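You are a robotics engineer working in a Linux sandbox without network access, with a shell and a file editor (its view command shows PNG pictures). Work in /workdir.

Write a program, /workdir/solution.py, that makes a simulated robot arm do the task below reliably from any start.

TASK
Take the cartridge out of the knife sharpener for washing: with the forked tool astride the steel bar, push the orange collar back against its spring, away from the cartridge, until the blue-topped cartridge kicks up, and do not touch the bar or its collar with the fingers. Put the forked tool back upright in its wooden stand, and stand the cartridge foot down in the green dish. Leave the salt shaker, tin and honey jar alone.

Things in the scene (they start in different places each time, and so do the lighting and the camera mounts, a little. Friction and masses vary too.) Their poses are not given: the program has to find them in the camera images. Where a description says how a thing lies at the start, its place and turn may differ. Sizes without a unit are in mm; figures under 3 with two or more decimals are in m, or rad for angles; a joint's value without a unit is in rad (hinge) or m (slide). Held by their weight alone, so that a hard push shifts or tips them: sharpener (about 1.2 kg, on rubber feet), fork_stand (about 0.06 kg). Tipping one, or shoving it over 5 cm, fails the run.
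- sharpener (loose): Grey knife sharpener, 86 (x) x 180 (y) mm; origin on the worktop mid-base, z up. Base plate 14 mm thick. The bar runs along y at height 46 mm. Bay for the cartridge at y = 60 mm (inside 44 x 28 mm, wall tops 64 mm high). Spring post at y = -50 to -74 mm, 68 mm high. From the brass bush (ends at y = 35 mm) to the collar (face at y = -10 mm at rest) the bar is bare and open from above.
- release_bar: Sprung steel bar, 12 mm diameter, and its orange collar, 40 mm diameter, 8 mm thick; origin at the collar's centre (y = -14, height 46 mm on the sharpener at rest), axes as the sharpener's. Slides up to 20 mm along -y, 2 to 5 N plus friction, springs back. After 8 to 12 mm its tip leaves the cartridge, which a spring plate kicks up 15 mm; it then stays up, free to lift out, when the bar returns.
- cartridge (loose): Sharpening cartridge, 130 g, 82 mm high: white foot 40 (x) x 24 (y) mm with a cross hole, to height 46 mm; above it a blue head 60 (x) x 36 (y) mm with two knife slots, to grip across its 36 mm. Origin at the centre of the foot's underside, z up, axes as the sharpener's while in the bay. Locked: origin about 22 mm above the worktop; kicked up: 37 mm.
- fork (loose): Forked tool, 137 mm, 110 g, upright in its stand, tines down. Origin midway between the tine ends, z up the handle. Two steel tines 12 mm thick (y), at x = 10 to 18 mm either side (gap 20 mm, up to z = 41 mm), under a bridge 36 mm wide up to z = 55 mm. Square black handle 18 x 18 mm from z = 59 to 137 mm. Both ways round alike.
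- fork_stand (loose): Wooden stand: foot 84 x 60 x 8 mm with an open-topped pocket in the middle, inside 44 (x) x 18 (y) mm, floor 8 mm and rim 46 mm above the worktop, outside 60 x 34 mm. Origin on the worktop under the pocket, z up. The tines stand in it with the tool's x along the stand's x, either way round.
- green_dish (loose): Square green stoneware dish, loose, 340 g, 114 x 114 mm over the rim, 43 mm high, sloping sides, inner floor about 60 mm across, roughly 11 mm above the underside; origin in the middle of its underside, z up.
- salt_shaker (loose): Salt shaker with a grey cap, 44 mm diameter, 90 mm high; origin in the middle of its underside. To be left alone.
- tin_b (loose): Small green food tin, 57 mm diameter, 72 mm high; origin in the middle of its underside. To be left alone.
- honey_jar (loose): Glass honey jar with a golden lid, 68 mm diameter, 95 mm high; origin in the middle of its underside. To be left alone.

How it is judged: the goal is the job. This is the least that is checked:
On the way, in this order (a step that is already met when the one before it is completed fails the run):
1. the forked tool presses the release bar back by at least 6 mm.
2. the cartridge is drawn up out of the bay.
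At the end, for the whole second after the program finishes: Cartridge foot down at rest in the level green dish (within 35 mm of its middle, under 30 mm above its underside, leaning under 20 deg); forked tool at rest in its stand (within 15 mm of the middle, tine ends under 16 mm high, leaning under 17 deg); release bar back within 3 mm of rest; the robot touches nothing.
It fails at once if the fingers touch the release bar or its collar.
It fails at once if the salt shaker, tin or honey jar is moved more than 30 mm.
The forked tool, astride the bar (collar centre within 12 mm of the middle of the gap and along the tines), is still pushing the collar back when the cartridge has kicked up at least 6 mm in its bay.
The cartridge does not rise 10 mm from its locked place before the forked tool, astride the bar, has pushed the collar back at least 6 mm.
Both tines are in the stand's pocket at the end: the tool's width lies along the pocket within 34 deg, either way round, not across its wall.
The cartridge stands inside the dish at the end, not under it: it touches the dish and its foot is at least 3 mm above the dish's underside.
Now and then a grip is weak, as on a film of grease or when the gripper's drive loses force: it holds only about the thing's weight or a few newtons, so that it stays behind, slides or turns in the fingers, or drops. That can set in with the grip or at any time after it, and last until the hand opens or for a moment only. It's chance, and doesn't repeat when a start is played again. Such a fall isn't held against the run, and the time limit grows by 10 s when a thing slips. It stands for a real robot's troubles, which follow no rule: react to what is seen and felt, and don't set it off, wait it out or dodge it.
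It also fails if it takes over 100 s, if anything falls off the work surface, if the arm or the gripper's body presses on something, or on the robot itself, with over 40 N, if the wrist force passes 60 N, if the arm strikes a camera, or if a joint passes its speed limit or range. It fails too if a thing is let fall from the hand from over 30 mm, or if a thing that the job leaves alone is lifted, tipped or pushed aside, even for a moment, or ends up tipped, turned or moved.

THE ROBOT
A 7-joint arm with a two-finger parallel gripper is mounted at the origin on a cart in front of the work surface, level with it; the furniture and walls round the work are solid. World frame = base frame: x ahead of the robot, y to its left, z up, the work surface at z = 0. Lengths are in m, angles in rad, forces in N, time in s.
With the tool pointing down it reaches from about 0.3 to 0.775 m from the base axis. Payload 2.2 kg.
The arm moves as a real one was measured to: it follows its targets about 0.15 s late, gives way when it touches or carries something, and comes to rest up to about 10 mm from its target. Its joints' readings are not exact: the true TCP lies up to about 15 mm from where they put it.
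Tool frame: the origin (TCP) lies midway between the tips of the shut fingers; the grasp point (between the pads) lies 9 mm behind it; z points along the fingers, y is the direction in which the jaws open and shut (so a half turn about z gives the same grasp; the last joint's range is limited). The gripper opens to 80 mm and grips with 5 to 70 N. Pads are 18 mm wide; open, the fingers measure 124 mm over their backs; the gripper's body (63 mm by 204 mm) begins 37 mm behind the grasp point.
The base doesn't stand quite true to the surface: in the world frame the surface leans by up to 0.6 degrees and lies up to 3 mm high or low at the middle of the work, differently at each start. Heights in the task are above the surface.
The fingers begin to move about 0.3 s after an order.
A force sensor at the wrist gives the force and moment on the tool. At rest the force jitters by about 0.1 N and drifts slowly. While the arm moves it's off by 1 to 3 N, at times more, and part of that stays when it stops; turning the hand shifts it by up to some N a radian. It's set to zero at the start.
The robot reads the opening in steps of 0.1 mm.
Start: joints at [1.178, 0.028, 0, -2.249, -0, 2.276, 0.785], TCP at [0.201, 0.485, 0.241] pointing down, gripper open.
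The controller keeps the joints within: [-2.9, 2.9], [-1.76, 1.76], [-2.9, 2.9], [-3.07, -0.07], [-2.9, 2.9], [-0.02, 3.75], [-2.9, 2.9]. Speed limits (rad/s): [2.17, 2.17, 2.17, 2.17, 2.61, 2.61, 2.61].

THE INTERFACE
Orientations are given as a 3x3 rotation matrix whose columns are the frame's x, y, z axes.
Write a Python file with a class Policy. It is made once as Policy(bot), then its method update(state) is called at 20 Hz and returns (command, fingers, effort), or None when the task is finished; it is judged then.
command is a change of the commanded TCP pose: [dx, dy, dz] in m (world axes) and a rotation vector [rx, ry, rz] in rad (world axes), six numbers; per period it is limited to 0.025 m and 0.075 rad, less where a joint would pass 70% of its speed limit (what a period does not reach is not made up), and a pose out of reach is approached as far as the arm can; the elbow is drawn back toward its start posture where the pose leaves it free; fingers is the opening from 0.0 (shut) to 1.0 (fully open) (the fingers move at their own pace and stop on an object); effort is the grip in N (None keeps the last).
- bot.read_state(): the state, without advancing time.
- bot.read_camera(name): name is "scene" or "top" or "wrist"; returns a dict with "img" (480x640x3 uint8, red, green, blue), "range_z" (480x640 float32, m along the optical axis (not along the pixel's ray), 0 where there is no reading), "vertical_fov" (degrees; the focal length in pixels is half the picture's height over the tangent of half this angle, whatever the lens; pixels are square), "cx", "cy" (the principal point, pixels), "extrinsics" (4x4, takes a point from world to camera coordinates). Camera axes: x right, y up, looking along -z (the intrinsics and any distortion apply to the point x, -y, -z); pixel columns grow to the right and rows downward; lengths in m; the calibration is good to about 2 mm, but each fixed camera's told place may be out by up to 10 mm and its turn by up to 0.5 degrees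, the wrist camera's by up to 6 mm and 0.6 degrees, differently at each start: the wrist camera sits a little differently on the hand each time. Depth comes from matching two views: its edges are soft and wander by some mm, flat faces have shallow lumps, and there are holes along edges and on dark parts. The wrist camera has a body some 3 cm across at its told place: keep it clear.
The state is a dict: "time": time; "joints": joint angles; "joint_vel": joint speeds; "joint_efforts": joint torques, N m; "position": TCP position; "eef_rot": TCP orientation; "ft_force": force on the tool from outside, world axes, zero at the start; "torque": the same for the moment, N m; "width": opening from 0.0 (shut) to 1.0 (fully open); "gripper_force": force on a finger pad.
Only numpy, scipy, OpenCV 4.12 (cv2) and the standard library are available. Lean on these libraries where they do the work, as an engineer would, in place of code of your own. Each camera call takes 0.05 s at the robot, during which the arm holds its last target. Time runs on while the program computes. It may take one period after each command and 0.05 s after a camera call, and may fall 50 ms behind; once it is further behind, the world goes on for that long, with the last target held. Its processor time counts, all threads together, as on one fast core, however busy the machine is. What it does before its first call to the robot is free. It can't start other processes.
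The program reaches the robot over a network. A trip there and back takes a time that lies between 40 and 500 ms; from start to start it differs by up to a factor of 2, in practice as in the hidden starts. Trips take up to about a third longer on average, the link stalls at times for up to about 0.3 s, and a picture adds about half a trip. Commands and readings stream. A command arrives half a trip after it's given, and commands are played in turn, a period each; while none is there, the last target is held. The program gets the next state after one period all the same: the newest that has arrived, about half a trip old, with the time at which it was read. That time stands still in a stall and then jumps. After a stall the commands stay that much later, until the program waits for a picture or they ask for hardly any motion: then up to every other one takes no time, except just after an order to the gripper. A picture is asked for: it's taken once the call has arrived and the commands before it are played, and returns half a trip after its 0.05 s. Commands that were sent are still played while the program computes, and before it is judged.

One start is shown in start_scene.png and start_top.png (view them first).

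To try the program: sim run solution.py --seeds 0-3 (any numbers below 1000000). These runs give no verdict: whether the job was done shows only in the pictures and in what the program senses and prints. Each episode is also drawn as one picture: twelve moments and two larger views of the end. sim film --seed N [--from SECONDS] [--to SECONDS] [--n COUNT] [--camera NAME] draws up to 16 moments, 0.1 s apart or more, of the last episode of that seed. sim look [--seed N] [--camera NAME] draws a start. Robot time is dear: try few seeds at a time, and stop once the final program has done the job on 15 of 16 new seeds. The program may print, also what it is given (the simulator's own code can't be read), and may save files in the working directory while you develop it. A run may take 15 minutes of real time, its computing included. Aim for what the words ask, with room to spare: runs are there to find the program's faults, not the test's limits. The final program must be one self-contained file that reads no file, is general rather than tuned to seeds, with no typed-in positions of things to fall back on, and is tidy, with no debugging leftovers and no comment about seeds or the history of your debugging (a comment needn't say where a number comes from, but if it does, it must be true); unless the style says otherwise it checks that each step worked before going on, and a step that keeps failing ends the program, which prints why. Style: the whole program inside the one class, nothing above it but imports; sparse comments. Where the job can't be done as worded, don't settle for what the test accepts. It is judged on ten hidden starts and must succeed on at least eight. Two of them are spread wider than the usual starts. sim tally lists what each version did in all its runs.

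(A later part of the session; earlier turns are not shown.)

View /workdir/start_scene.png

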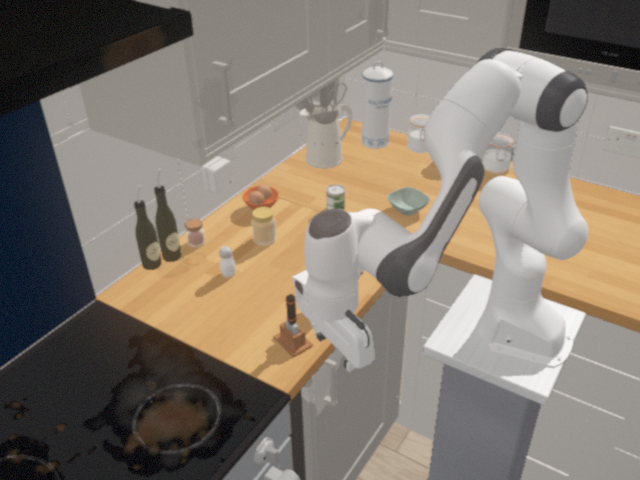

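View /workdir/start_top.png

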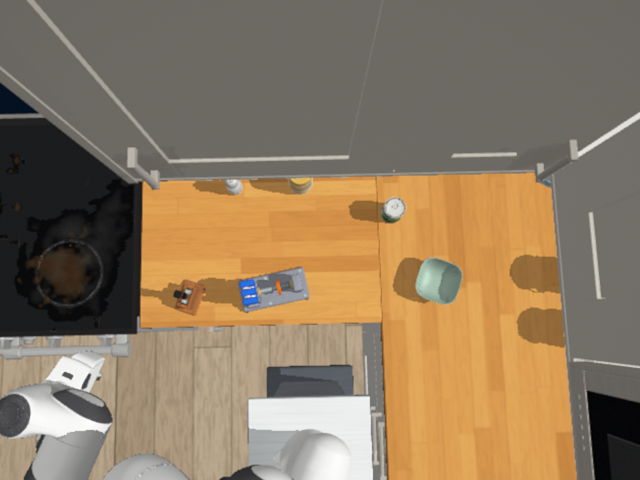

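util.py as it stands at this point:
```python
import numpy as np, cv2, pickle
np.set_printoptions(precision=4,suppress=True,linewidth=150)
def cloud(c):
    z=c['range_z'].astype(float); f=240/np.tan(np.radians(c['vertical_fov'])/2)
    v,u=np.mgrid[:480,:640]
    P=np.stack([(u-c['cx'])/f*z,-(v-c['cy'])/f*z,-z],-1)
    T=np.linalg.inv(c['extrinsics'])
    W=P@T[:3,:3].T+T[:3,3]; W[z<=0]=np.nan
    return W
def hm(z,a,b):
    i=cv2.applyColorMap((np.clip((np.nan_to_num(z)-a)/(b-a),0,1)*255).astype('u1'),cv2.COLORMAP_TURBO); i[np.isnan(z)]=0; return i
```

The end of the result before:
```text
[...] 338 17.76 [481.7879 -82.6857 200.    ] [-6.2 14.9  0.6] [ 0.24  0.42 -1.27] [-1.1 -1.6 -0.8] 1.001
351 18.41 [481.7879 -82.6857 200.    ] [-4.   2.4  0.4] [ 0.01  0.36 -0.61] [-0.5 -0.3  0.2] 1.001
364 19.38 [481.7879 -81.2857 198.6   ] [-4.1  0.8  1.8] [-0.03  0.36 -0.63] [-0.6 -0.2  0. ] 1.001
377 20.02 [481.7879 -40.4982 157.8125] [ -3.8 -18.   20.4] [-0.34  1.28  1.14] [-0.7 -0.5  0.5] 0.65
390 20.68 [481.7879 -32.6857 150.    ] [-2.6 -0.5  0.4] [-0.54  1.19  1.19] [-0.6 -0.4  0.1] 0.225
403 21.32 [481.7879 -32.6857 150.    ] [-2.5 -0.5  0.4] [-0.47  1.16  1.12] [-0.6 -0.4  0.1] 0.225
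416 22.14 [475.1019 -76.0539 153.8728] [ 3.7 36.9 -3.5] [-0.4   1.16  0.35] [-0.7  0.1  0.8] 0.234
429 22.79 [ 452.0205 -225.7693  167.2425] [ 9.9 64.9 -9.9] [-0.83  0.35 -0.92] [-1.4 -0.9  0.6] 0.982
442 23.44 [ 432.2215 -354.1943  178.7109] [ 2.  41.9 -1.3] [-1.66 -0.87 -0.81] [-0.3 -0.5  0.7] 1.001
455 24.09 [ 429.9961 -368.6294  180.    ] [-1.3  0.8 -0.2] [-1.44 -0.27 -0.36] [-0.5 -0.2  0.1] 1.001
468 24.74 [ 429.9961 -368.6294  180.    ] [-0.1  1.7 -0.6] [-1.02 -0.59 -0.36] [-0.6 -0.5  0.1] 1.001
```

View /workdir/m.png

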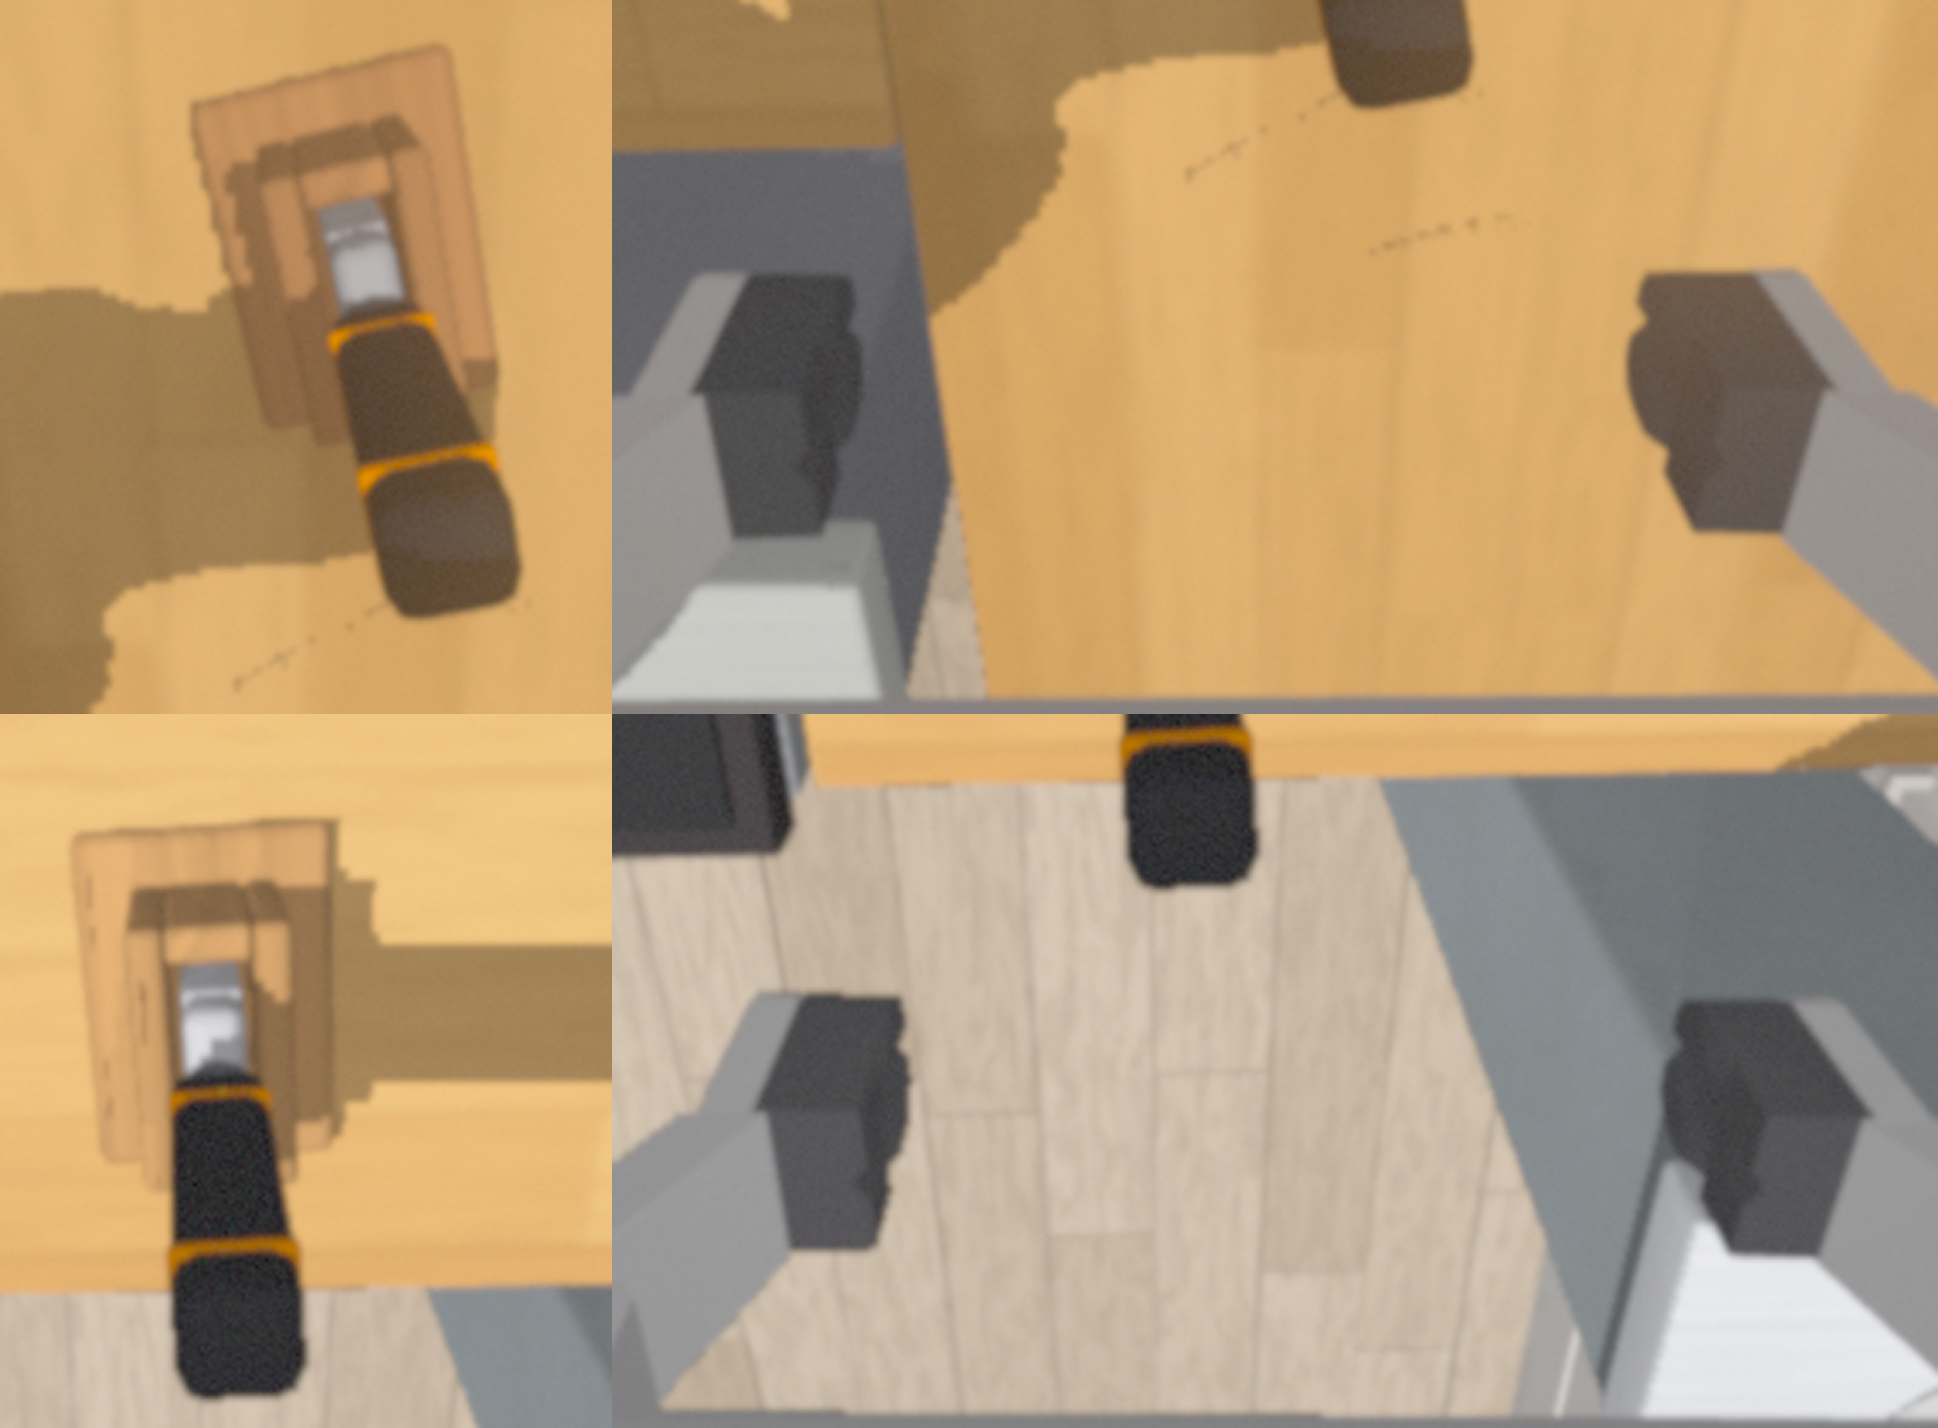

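```bash
cd /workdir; cat > a1.py <<'E'
from util import *
def plane(W):
    P=W[::6,::6].reshape(-1,3);P=P[np.abs(P[:,2])<.03]
    A=np.c_[P[:,:2],np.ones(len(P))];c=np.array([0,0,np.median(P[:,2])])
    for t in(.012,.006,.003,.002,.002):
        m=np.abs(A@c-P[:,2])<t;c=np.linalg.lstsq(A[m],P[m,2],rcond=None)[0]
    return c,np.std((A@c-P[:,2])[m])
def scat(P,C,a,b,ca,cb,S=4000,n=640,m=480):
    im=np.full((m,n,3),255,'u1')
    for g in np.arange(-.2,.2,.01):
        cv2.line(im,(int(n/2+(g+round(ca,2)-ca)*S),0),(int(n/2+(g+round(ca,2)-ca)*S),m),(220,220,220));cv2.line(im,(0,int(m/2-(g+round(cb,2)-cb)*S)),(n,int(m/2-(g+round(cb,2)-cb)*S)),(220,220,220))
    u=(n/2+(P[:,a]-ca)*S).astype(int);v=(m/2-(P[:,b]-cb)*S).astype(int);k=(u>=0)&(u<n-1)&(v>=0)&(v<m-1)
    for du in(0,1):
        for dv in(0,1): im[v[k]+dv,u[k]+du]=C[k][:,::-1]
    return im
if __name__=='__main__':
  rows=[]
  for k in (0,1):
    log,pics=pickle.load(open('data/ex1_%d.pkl'%k,'rb'))
    o=[]
    for t,c,st in pics[2:]:
        W=cloud(c);pl,sd=plane(W);W2=W.copy();W2[...,2]-=W[...,0]*pl[0]+W[...,1]*pl[1]+pl[2]
        h=W2[...,2];hh,e=np.histogram(h[np.isfinite(h)],np.arange(.004,.16,.001))
        pk=[int(e[i]*1000+.6) for i in range(2,len(hh)-2) if hh[i]==hh[i-2:i+3].max() and hh[i]>150]
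        print(t,np.degrees(pl[:2]),pl@np.r_[st['position'][:2],1],sd,pk)
        if t=='fork':
            m=(h>.003)&(h<.15)&(np.linalg.norm(W[...,:2]-st['position'][:2],axis=-1)<.07)
            cc=np.median(W2[m&(h>.13)],0)
            o.append(scat(W2[m],c['img'][m],0,2,cc[0],.08,3000))
            T=(W-st['position'])@st['eef_rot'];m=(c['range_z']<.135)&(c['range_z']>0)
            o.append(scat(T[m],c['img'][m],0,2,0,-.02,7000));o.append(scat(T[m],c['img'][m],1,2,0,-.02,4500))
    rows.append(np.hstack(o))
  cv2.imwrite('m.png',np.vstack(rows))
E
python3 a1.py
```

View /workdir/m.png

```text
fork_hi [-0.0118 -1.1697] 0.008454186476360395 0.0007292919539683948 [8, 45, 144]
fork [ 0.0525 -1.135 ] 0.008568594186909554 0.0006814055073446868 [8, 45, 144]
fork2 [ 0.0574 -1.2078] 0.008580382545070793 0.0006919184461849594 [8, 46, 144]
sharp [ 0.8785 -0.3261] 0.007765257825894319 0.0007029299487410659 [7, 14, 21, 27, 30, 33, 36, 41, 51, 68, 97, 104]
cart [ 0.8993 -0.0581] 0.007717042257613676 0.0006788006133638902 [7, 14, 25, 31, 41, 52, 58, 68, 98, 104, 150, 156]
dish [0.9807 0.3876] 0.008658878904345189 0.0007108339980081568 [7, 11, 16, 24, 29, 35, 41, 56, 64]
fork_hi [1.6768 0.2825] 0.007654642835160362 0.0007681473830511908 [11, 16, 45, 145]
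fork [1.6015 0.3674] 0.007740360099688334 0.000698635269311049 [10, 16, 46, 145]
fork2 [1.6288 0.3553] 0.007800166505054933 0.0007351437076221517 [11, 16, 46, 145]
sharp [ 1.2562 -0.7388] 0.004037047300458033 0.0007182695417393489 [7, 14, 21, 41, 52, 68, 98, 104]
cart [ 1.3521 -0.5354] 0.004455246160160282 0.0006759792366780503 [14, 41, 52, 58, 68, 98, 104, 153, 156]
dish [ 0.5751 -1.2515] 0.0027937125059744414 0.0006972590844673093 [7, 14, 27, 30, 42, 68]
```

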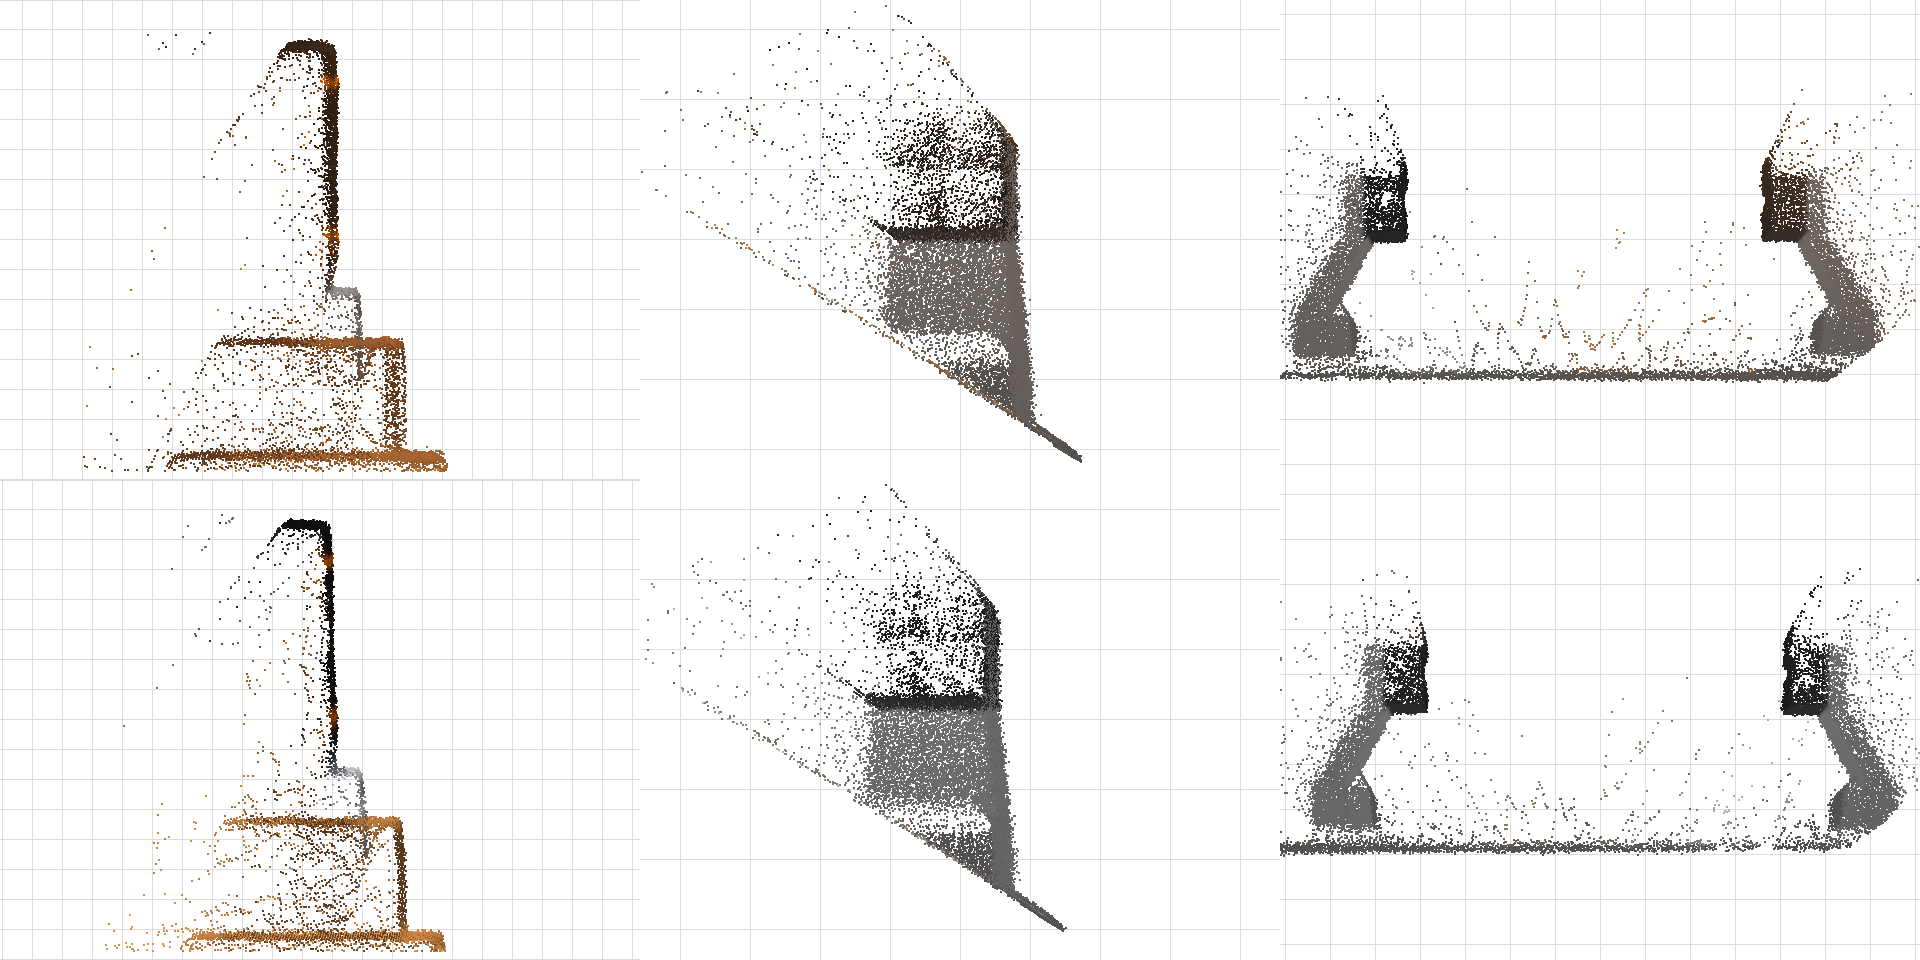

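```bash
cd /workdir; cat > vis.py <<'E'
from types import SimpleNamespace

import cv2
import numpy as np
from scipy.spatial.transform import Rotation


class Policy:
    # Shapes are unions of rounded boxes: centre, half sizes, edge radius (mm).
    FORK = np.array([[14, 0, 21, 4, 6, 21, 1], [-14, 0, 21, 4, 6, 21, 1],
                     [0, 0, 48, 18, 6, 7, 1], [0, 0, 98, 9, 9, 39, 3]]) / 1e3
    STAND = np.array([[0, 0, 4, 42, 30, 4, 1], [0, 13, 27, 30, 4, 19, 1], [0, -13, 27, 30, 4, 19, 1],
                      [26, 0, 27, 4, 17, 19, 1], [-26, 0, 27, 4, 17, 19, 1]]) / 1e3
    SHARPENER = np.array([[0, 0, 8, 43, 90, 6, 3], [0, 12, 46, 6, 29, 6, 6],
                          [0, -62, 41, 22, 12, 27, 4]]) / 1e3
    CARTRIDGE = np.array([[0, 0, 23, 20, 12, 23, 1], [0, 0, 64, 30, 18, 18, 3]]) / 1e3
    PADS = np.array([[0, 44.5, -9, 8.8, 4.5, 9, 0.5], [0, -44.5, -9, 8.8, 4.5, 9, 0.5]]) / 1e3

    @staticmethod
    def pose(p=(0, 0, 0), turn=(0, 0, 0)):
        T = np.eye(4)
        T[:3, :3] = Rotation.from_rotvec(turn).as_matrix()
        T[:3, 3] = p
        return T

    @staticmethod
    def local(T, points):
        return (points - T[:3, 3]) @ T[:3, :3]

    def unpack(self, shot, eye):
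        depth = shot["range_z"]
        focal = depth.shape[0] / 2 / np.tan(np.radians(shot["vertical_fov"]) / 2)
        v, u = np.indices(depth.shape, dtype=np.float32)
        rays = np.dstack([(u - shot["cx"]) / focal, (shot["cy"] - v) / focal, -np.ones_like(u)])
        cloud = cv2.transform((rays * depth[..., None]).astype(np.float32), eye[:3])
        kernel = np.ones((3, 3), np.uint8)
        filled = np.where(depth > 0, depth, cv2.medianBlur(depth, 5))
        step = cv2.morphologyEx(filled, cv2.MORPH_GRADIENT, kernel)
        return SimpleNamespace(
            eye=eye, focal=focal, centre=np.array([shot["cx"], shot["cy"]]), depth=filled, cloud=cloud,
            solid=(depth > 0) & (step < 0.003 + 10 * depth / focal),
            hsv=cv2.cvtColor(shot["img"], cv2.COLOR_RGB2HSV),
            tone=np.sqrt(shot["img"].astype(np.float32)))

    def project(self, view, points):
        q = self.local(view.eye, points)
        return view.centre + view.focal * q[..., :2] * [1, -1] / -q[..., 2:], -q[..., 2]

    @staticmethod
    def distance(shape, q):
        rel = q[:, None] - shape[:, :3]
        over = np.abs(rel) - shape[:, 3:6] + shape[:, 6:]
        out = np.maximum(over, 0)
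        d = np.linalg.norm(out, axis=2) + np.minimum(over.max(2), 0) - shape[:, 6]
        k = np.arange(len(q)), d.argmin(1)
        n = np.where(out[k].any(1, keepdims=True), out[k], np.eye(3)[over[k].argmax(1)]) * np.sign(rel[k])
        return d[k], n / (np.linalg.norm(n, axis=1, keepdims=True) + 1e-12)

    def outline(self, view, shape, T):
        """Points on the shape's silhouette, their normals, and how far out the picture has the edge."""
        eye = self.local(T, view.eye[:3, 3])
        points, normals = [], []
        for box in shape:
            centre, core, radius = box[:3], box[3:6] - box[6], box[6]
            for a, b, c in ((0, 1, 2), (1, 2, 0), (2, 0, 1)):
                along = np.arange(-core[a] + 0.002, core[a] - 0.001, 0.002)
                for sb, sc in ((1, 1), (1, -1), (-1, 1), (-1, -1)):
                    corner = centre.copy()
                    corner[[b, c]] += sb * core[b], sc * core[c]
                    ray = eye - corner
                    if (ray[b] * sb > 0) == (ray[c] * sc > 0):
                        continue
                    n = np.zeros(3)
                    n[[b, c]] = sb * abs(ray[c]), sc * abs(ray[b])
                    n /= np.linalg.norm(n)
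                    points.append(corner + radius * n + along[:, None] * np.eye(3)[a])
                    normals.append(np.tile(n, (len(along), 1)))
        q, n = np.vstack(points), np.vstack(normals)
        world = q @ T[:3, :3].T + T[:3, 3]
        pixel, depth = self.project(view, world)
        across = self.project(view, world + 1e-4 * n @ T[:3, :3].T)[0] - pixel
        scale = np.linalg.norm(across, axis=1)
        steps = np.arange(-6, 6.1, 0.5)
        line = (pixel[:, None] + steps[:, None] * (across / scale[:, None])[:, None]).astype(np.float32)
        tone = cv2.remap(view.tone, line, None, cv2.INTER_LINEAR, borderMode=cv2.BORDER_REPLICATE)
        seen = cv2.remap(view.depth, line, None, cv2.INTER_NEAREST)
        contrast = np.linalg.norm(tone[:, 4:] - tone[:, :-4], axis=2)
        peak = (contrast * np.exp(-(steps[2:-2] / 5) ** 2)).argmax(1)
        good = ((contrast.max(1) > 1) & (seen[:, -1] > depth + 0.003) & (seen[:, 0] > depth - 0.025)
                & (seen[:, 0] < depth + 0.012))
        return q[good], n[good], (steps[2:-2][peak] * 1e-4 / scale)[good]

    def fit(self, view, mask, shape, T, free=(0, 1, 2, 3, 4, 5), reach=0.012):
        """Fit a shape to the depth points and the colour edges; returns its pose and the area it explains."""
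        points = view.cloud[mask & view.solid].astype(float)
        q = self.local(T, points)
        low, high = (shape[:, :3] - shape[:, 3:6]).min(0), (shape[:, :3] + shape[:, 3:6]).max(0)
        points = points[((q > low - reach) & (q < high + reach)).all(1)]
        stride = len(points) // 1500 + 1
        points, free = points[::stride], list(free)
        if len(points) < 30:
            return T, 0.0
        damping = np.diag([1, 1, 1, 2e-3, 2e-3, 2e-3])[np.ix_(free, free)]
        for gate in np.r_[np.geomspace(reach, 0.003, 7), [0.0025] * 4]:
            q = self.local(T, points)
            d, n = self.distance(shape, q)
            facing = np.einsum("ij,ij->i", n, self.local(T, view.eye[:3, 3]) - q) > -0.01
            w = facing * np.maximum(1 - (d / gate) ** 2, 0) ** 2
            area = stride * (w * (self.project(view, points)[1] / view.focal) ** 2).sum()
            if gate < 0.004:
                edge, normal, offset = self.outline(view, shape, T)
                q, n, d = np.vstack([q, edge]), np.vstack([n, normal]), np.r_[d, offset]
                w = np.r_[w, 6 * np.maximum(1 - (offset / gate) ** 2, 0) ** 2]
            J = np.hstack([n, np.cross(q, n)])[:, free]
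            move = np.zeros(6)
            move[free] = np.linalg.solve(J.T @ (w[:, None] * J) + damping, J.T @ (w * d))
            T = T @ self.pose(move[:3], move[3:])
        return T, area

    def worktop(self, view, near, radius):
        """Frame on the worktop below `near`, z along its normal."""
        points = view.cloud[::5, ::5][view.solid[::5, ::5]].astype(float)
        points = points[(np.linalg.norm(points[:, :2] - near[:2], axis=1) < radius) & (abs(points[:, 2]) < 0.04)]
        A = np.c_[points[:, :2] - near[:2], np.ones(len(points))]
        c = np.array([0, 0, np.percentile(points[:, 2], 35)])
        for gate in (0.008, 0.005, 0.004, 0.003, 0.002, 0.002):
            on = abs(A @ c - points[:, 2]) < gate
            c = np.linalg.lstsq(A[on], points[on, 2], rcond=None)[0]
        return self.pose([near[0], near[1], c[2]], [c[1], -c[0], 0])
E
cat > a2.py <<'E'
from util import *
from vis import Policy
from a1 import scat
from scipy.spatial.transform import Rotation as Rot
import time
p=Policy()
def draw(p,im,view,shape,T,S,col=(0,255,0)):
    for b in shape:
        c=np.array([[i,j,k] for i in(-1,1) for j in(-1,1) for k in(-1,1)])*b[3:6]+b[:3]
        px=(p.project(view,c@T[:3,:3].T+T[:3,3])[0]+.5)*S
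        for i in range(8):
            for d in(1,2,4):
                if not i&d: cv2.line(im,tuple(px[i].astype(int)),tuple(px[i|d].astype(int)),col,1,cv2.LINE_AA)
f=lambda T:np.round(np.r_[T[:3,3]*1e3,np.degrees(Rot.from_matrix(T[:3,:3]).as_rotvec())],1)
if __name__=='__main__':
  rows=[];r2=[]
  for k in (0,1):
    log,pics=pickle.load(open('data/ex1_%d.pkl'%k,'rb'))
    o=[];mount=None
    for t,c,st in pics[1:]:
        t0=time.time()
        eye=np.linalg.inv(c['extrinsics']);v=p.unpack(c,eye)
        H=np.eye(4);H[:3,:3]=st['eef_rot'];H[:3,3]=st['position']
        if mount is None: mount=np.linalg.inv(H)@eye
        H=eye@np.linalg.inv(mount)
        im=cv2.resize(c['img'][...,::-1],None,fx=3,fy=3,interpolation=2)
        if t!='cart':
            T,a=p.fit(v,(v.depth<.14)&(v.hsv[...,2]<75),p.PADS,H,(0,1,2),.008);print(t,'pads',f(np.linalg.inv(H)@T),a*1e6);draw(p,im,v,p.PADS,T,3)
        if t=='start':continue
        G=p.worktop(v,st['position'],.16);L=p.local(G,v.cloud);h=L[...,2];near=v.solid&(np.linalg.norm(L[...,:2],axis=-1)<.15)&(h<.15)
        if t[:4]=='fork':
            top=np.median(L[near&(h>.138)],0)
            q=L[near&(abs(h-.046)<.003)&(np.linalg.norm(L[...,:2]-top[:2],axis=-1)<.045)][:,:2]
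            (cx,cy),(w,hh),a=cv2.minAreaRect(q.astype('f4'));a=(a+(90 if w<hh else 0)+90)%180-90
            S,ar=p.fit(v,(h>.004)&(h<.05),p.STAND,G@p.pose([top[0],top[1],0],[0,0,np.radians(a)]),(0,1,5))
            F,a2=p.fit(v,(h>.05),p.FORK,S@p.pose([0,0,.008]),(0,1,2,3,4))
            print('   stand',f(S),ar*1e6,'fork',f(np.linalg.inv(S)@F),a2*1e6,time.time()-t0)
            draw(p,im,v,p.STAND,S,3);draw(p,im,v,p.FORK,F,3,(255,255,0))
            if t=='fork':o.append(im[350:1350,450:1250])
        if t in('sharp','cart'):
            H_,S_=v.hsv[...,0],v.hsv[...,1]
            b=np.median(L[near&(h>.1)&(H_>100)&(H_<125)&(S_>130)],0);cl=np.median(L[near&(h>.055)&(h<.07)&(H_<15)&(S_>200)],0)
            a=np.arctan2(*(b-cl)[1::-1])-np.pi/2
            S,ar=p.fit(v,(h>.006),p.SHARPENER,G@p.pose([cl[0],cl[1],0],[0,0,a])@p.pose([0,.014,0]),(0,1,5))
            F,a2=p.fit(v,(h>.066),p.CARTRIDGE,S@p.pose([0,.06,.022]))
            print('   sharp',f(S),ar*1e6,'cart',f(np.linalg.inv(S)@F),a2*1e6,time.time()-t0)
            draw(p,im,v,p.SHARPENER,S,3);draw(p,im,v,p.CARTRIDGE,F,3,(255,255,0))
            if t=='sharp':o.append(im[100:1100,550:1550])
            else:
                m=near&(h>.004);Q=p.local(S,v.cloud[m]);C=c['img'][m]
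                r2.append(np.hstack([scat(Q,C,1,0,0,0,3300),scat(Q,C,1,2,0,.05,3300),scat(Q,C,0,2,0,.05,3300)]))
    rows.append(np.hstack(o))
  cv2.imwrite('m.png',np.vstack(rows));cv2.imwrite('m2.png',np.vstack(r2))
E
python3 a2.py
```

View /workdir/m.png

View /workdir/m2.png

```text
start pads [-1.8 -3.4 -1.2  0.  -0.   0. ] 497.09921646837336
fork_hi pads [-1.7 -3.4 -1.2  0.   0.   0. ] 473.3319943887333
   stand [ 463.8 -319.1    8.9   -1.2    0.2   13.4] 2072.5319530964935 fork [-0.3 -0.4  8.  -0.4  0.2 -0. ] 540.1805812379574 0.23536467552185059
fork pads [-1.7 -3.4 -1.2 -0.  -0.  -0. ] 471.0946317351786
   stand [ 464.4 -317.6    9.    -1.1    0.1   13.3] 2263.8905317251943 fork [ 0.5 -0.1  7.8 -0.2 -0.2  0. ] 716.6956278768887 0.21984028816223145
fork2 pads [-1.7 -3.4 -1.2 -0.  -0.   0. ] 464.55870891821814
   stand [ 464.6 -318.1    9.1   -1.2    0.1   13.2] 2285.7451634119634 fork [ 0.3 -0.2  7.8 -0.1 -0.1 -0. ] 731.1926205589764 0.13059329986572266
sharp pads [-1.7 -3.5 -1.2  0.   0.  -0. ] 466.16247336959447
   sharp [531.2 119.6   8.4  -0.5  -0.8  19.6] 6829.898780888274 cart [ 0.6 60.  22.4  0.6 -0.4 -0.2] 1331.0430056143325 0.11327791213989258
   sharp [531.8 121.9   8.4  -0.2  -0.9  19.9] 7035.829007882983 cart [ 0.2 59.4 22.5  0.1 -0.  -0.2] 1365.6530845360253 0.12656474113464355
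dish pads [-1.7 -3.5 -1.2  0.   0.  -0. ] 494.153608332474
start pads [-4.4  1.1  0.4  0.  -0.   0. ] 403.5615963558355
fork_hi pads [-4.4  1.1  0.4 -0.   0.  -0. ] 433.02348542881407
   stand [435.5 348.2   7.7   0.2  -1.7   4.1] 2171.603590223505 fork [ 0.1  0.3  8.1  0.2  0.1 -0. ] 522.0790523597435 0.10121011734008789
fork pads [-4.4  1.1  0.4 -0.  -0.   0. ] 400.7367501150872
   stand [433.7 349.5   7.8   0.3  -1.6   4. ] 2298.440164045688 fork [ 0.1  0.1  8.2  0.  -0.   0. ] 589.4751282768425 0.10520672798156738
fork2 pads [-4.4  1.3  0.4 -0.   0.   0. ] 444.2088167968949
   stand [434.1 349.5   7.9   0.3  -1.7   4.3] 2305.607982150678 fork [ 0.6 -0.   8.2 -0.1 -0.3 -0. ] 654.4361204067824 0.15706944465637207
sharp pads [-4.3  1.2  0.4  0.   0.  -0. ] 403.34580401001574
   sharp [452.6 -94.5   3.7  -0.6  -1.4 -14.8] 6187.249847768677 cart [-0.1 58.7 22.9 -0.4  0.1 -0.4] 1384.2977725233634 0.14512300491333008
   sharp [454.  -91.6   4.4  -0.4  -1.4 -15. ] 5903.50983308864 cart [-0.3 57.4 22.8 -0.8 -0.1  0.5] 1483.9761317797477 0.12170124053955078
dish pads [-4.3  1.2  0.5  0.  -0.   0. ] 394.20176329523895
```

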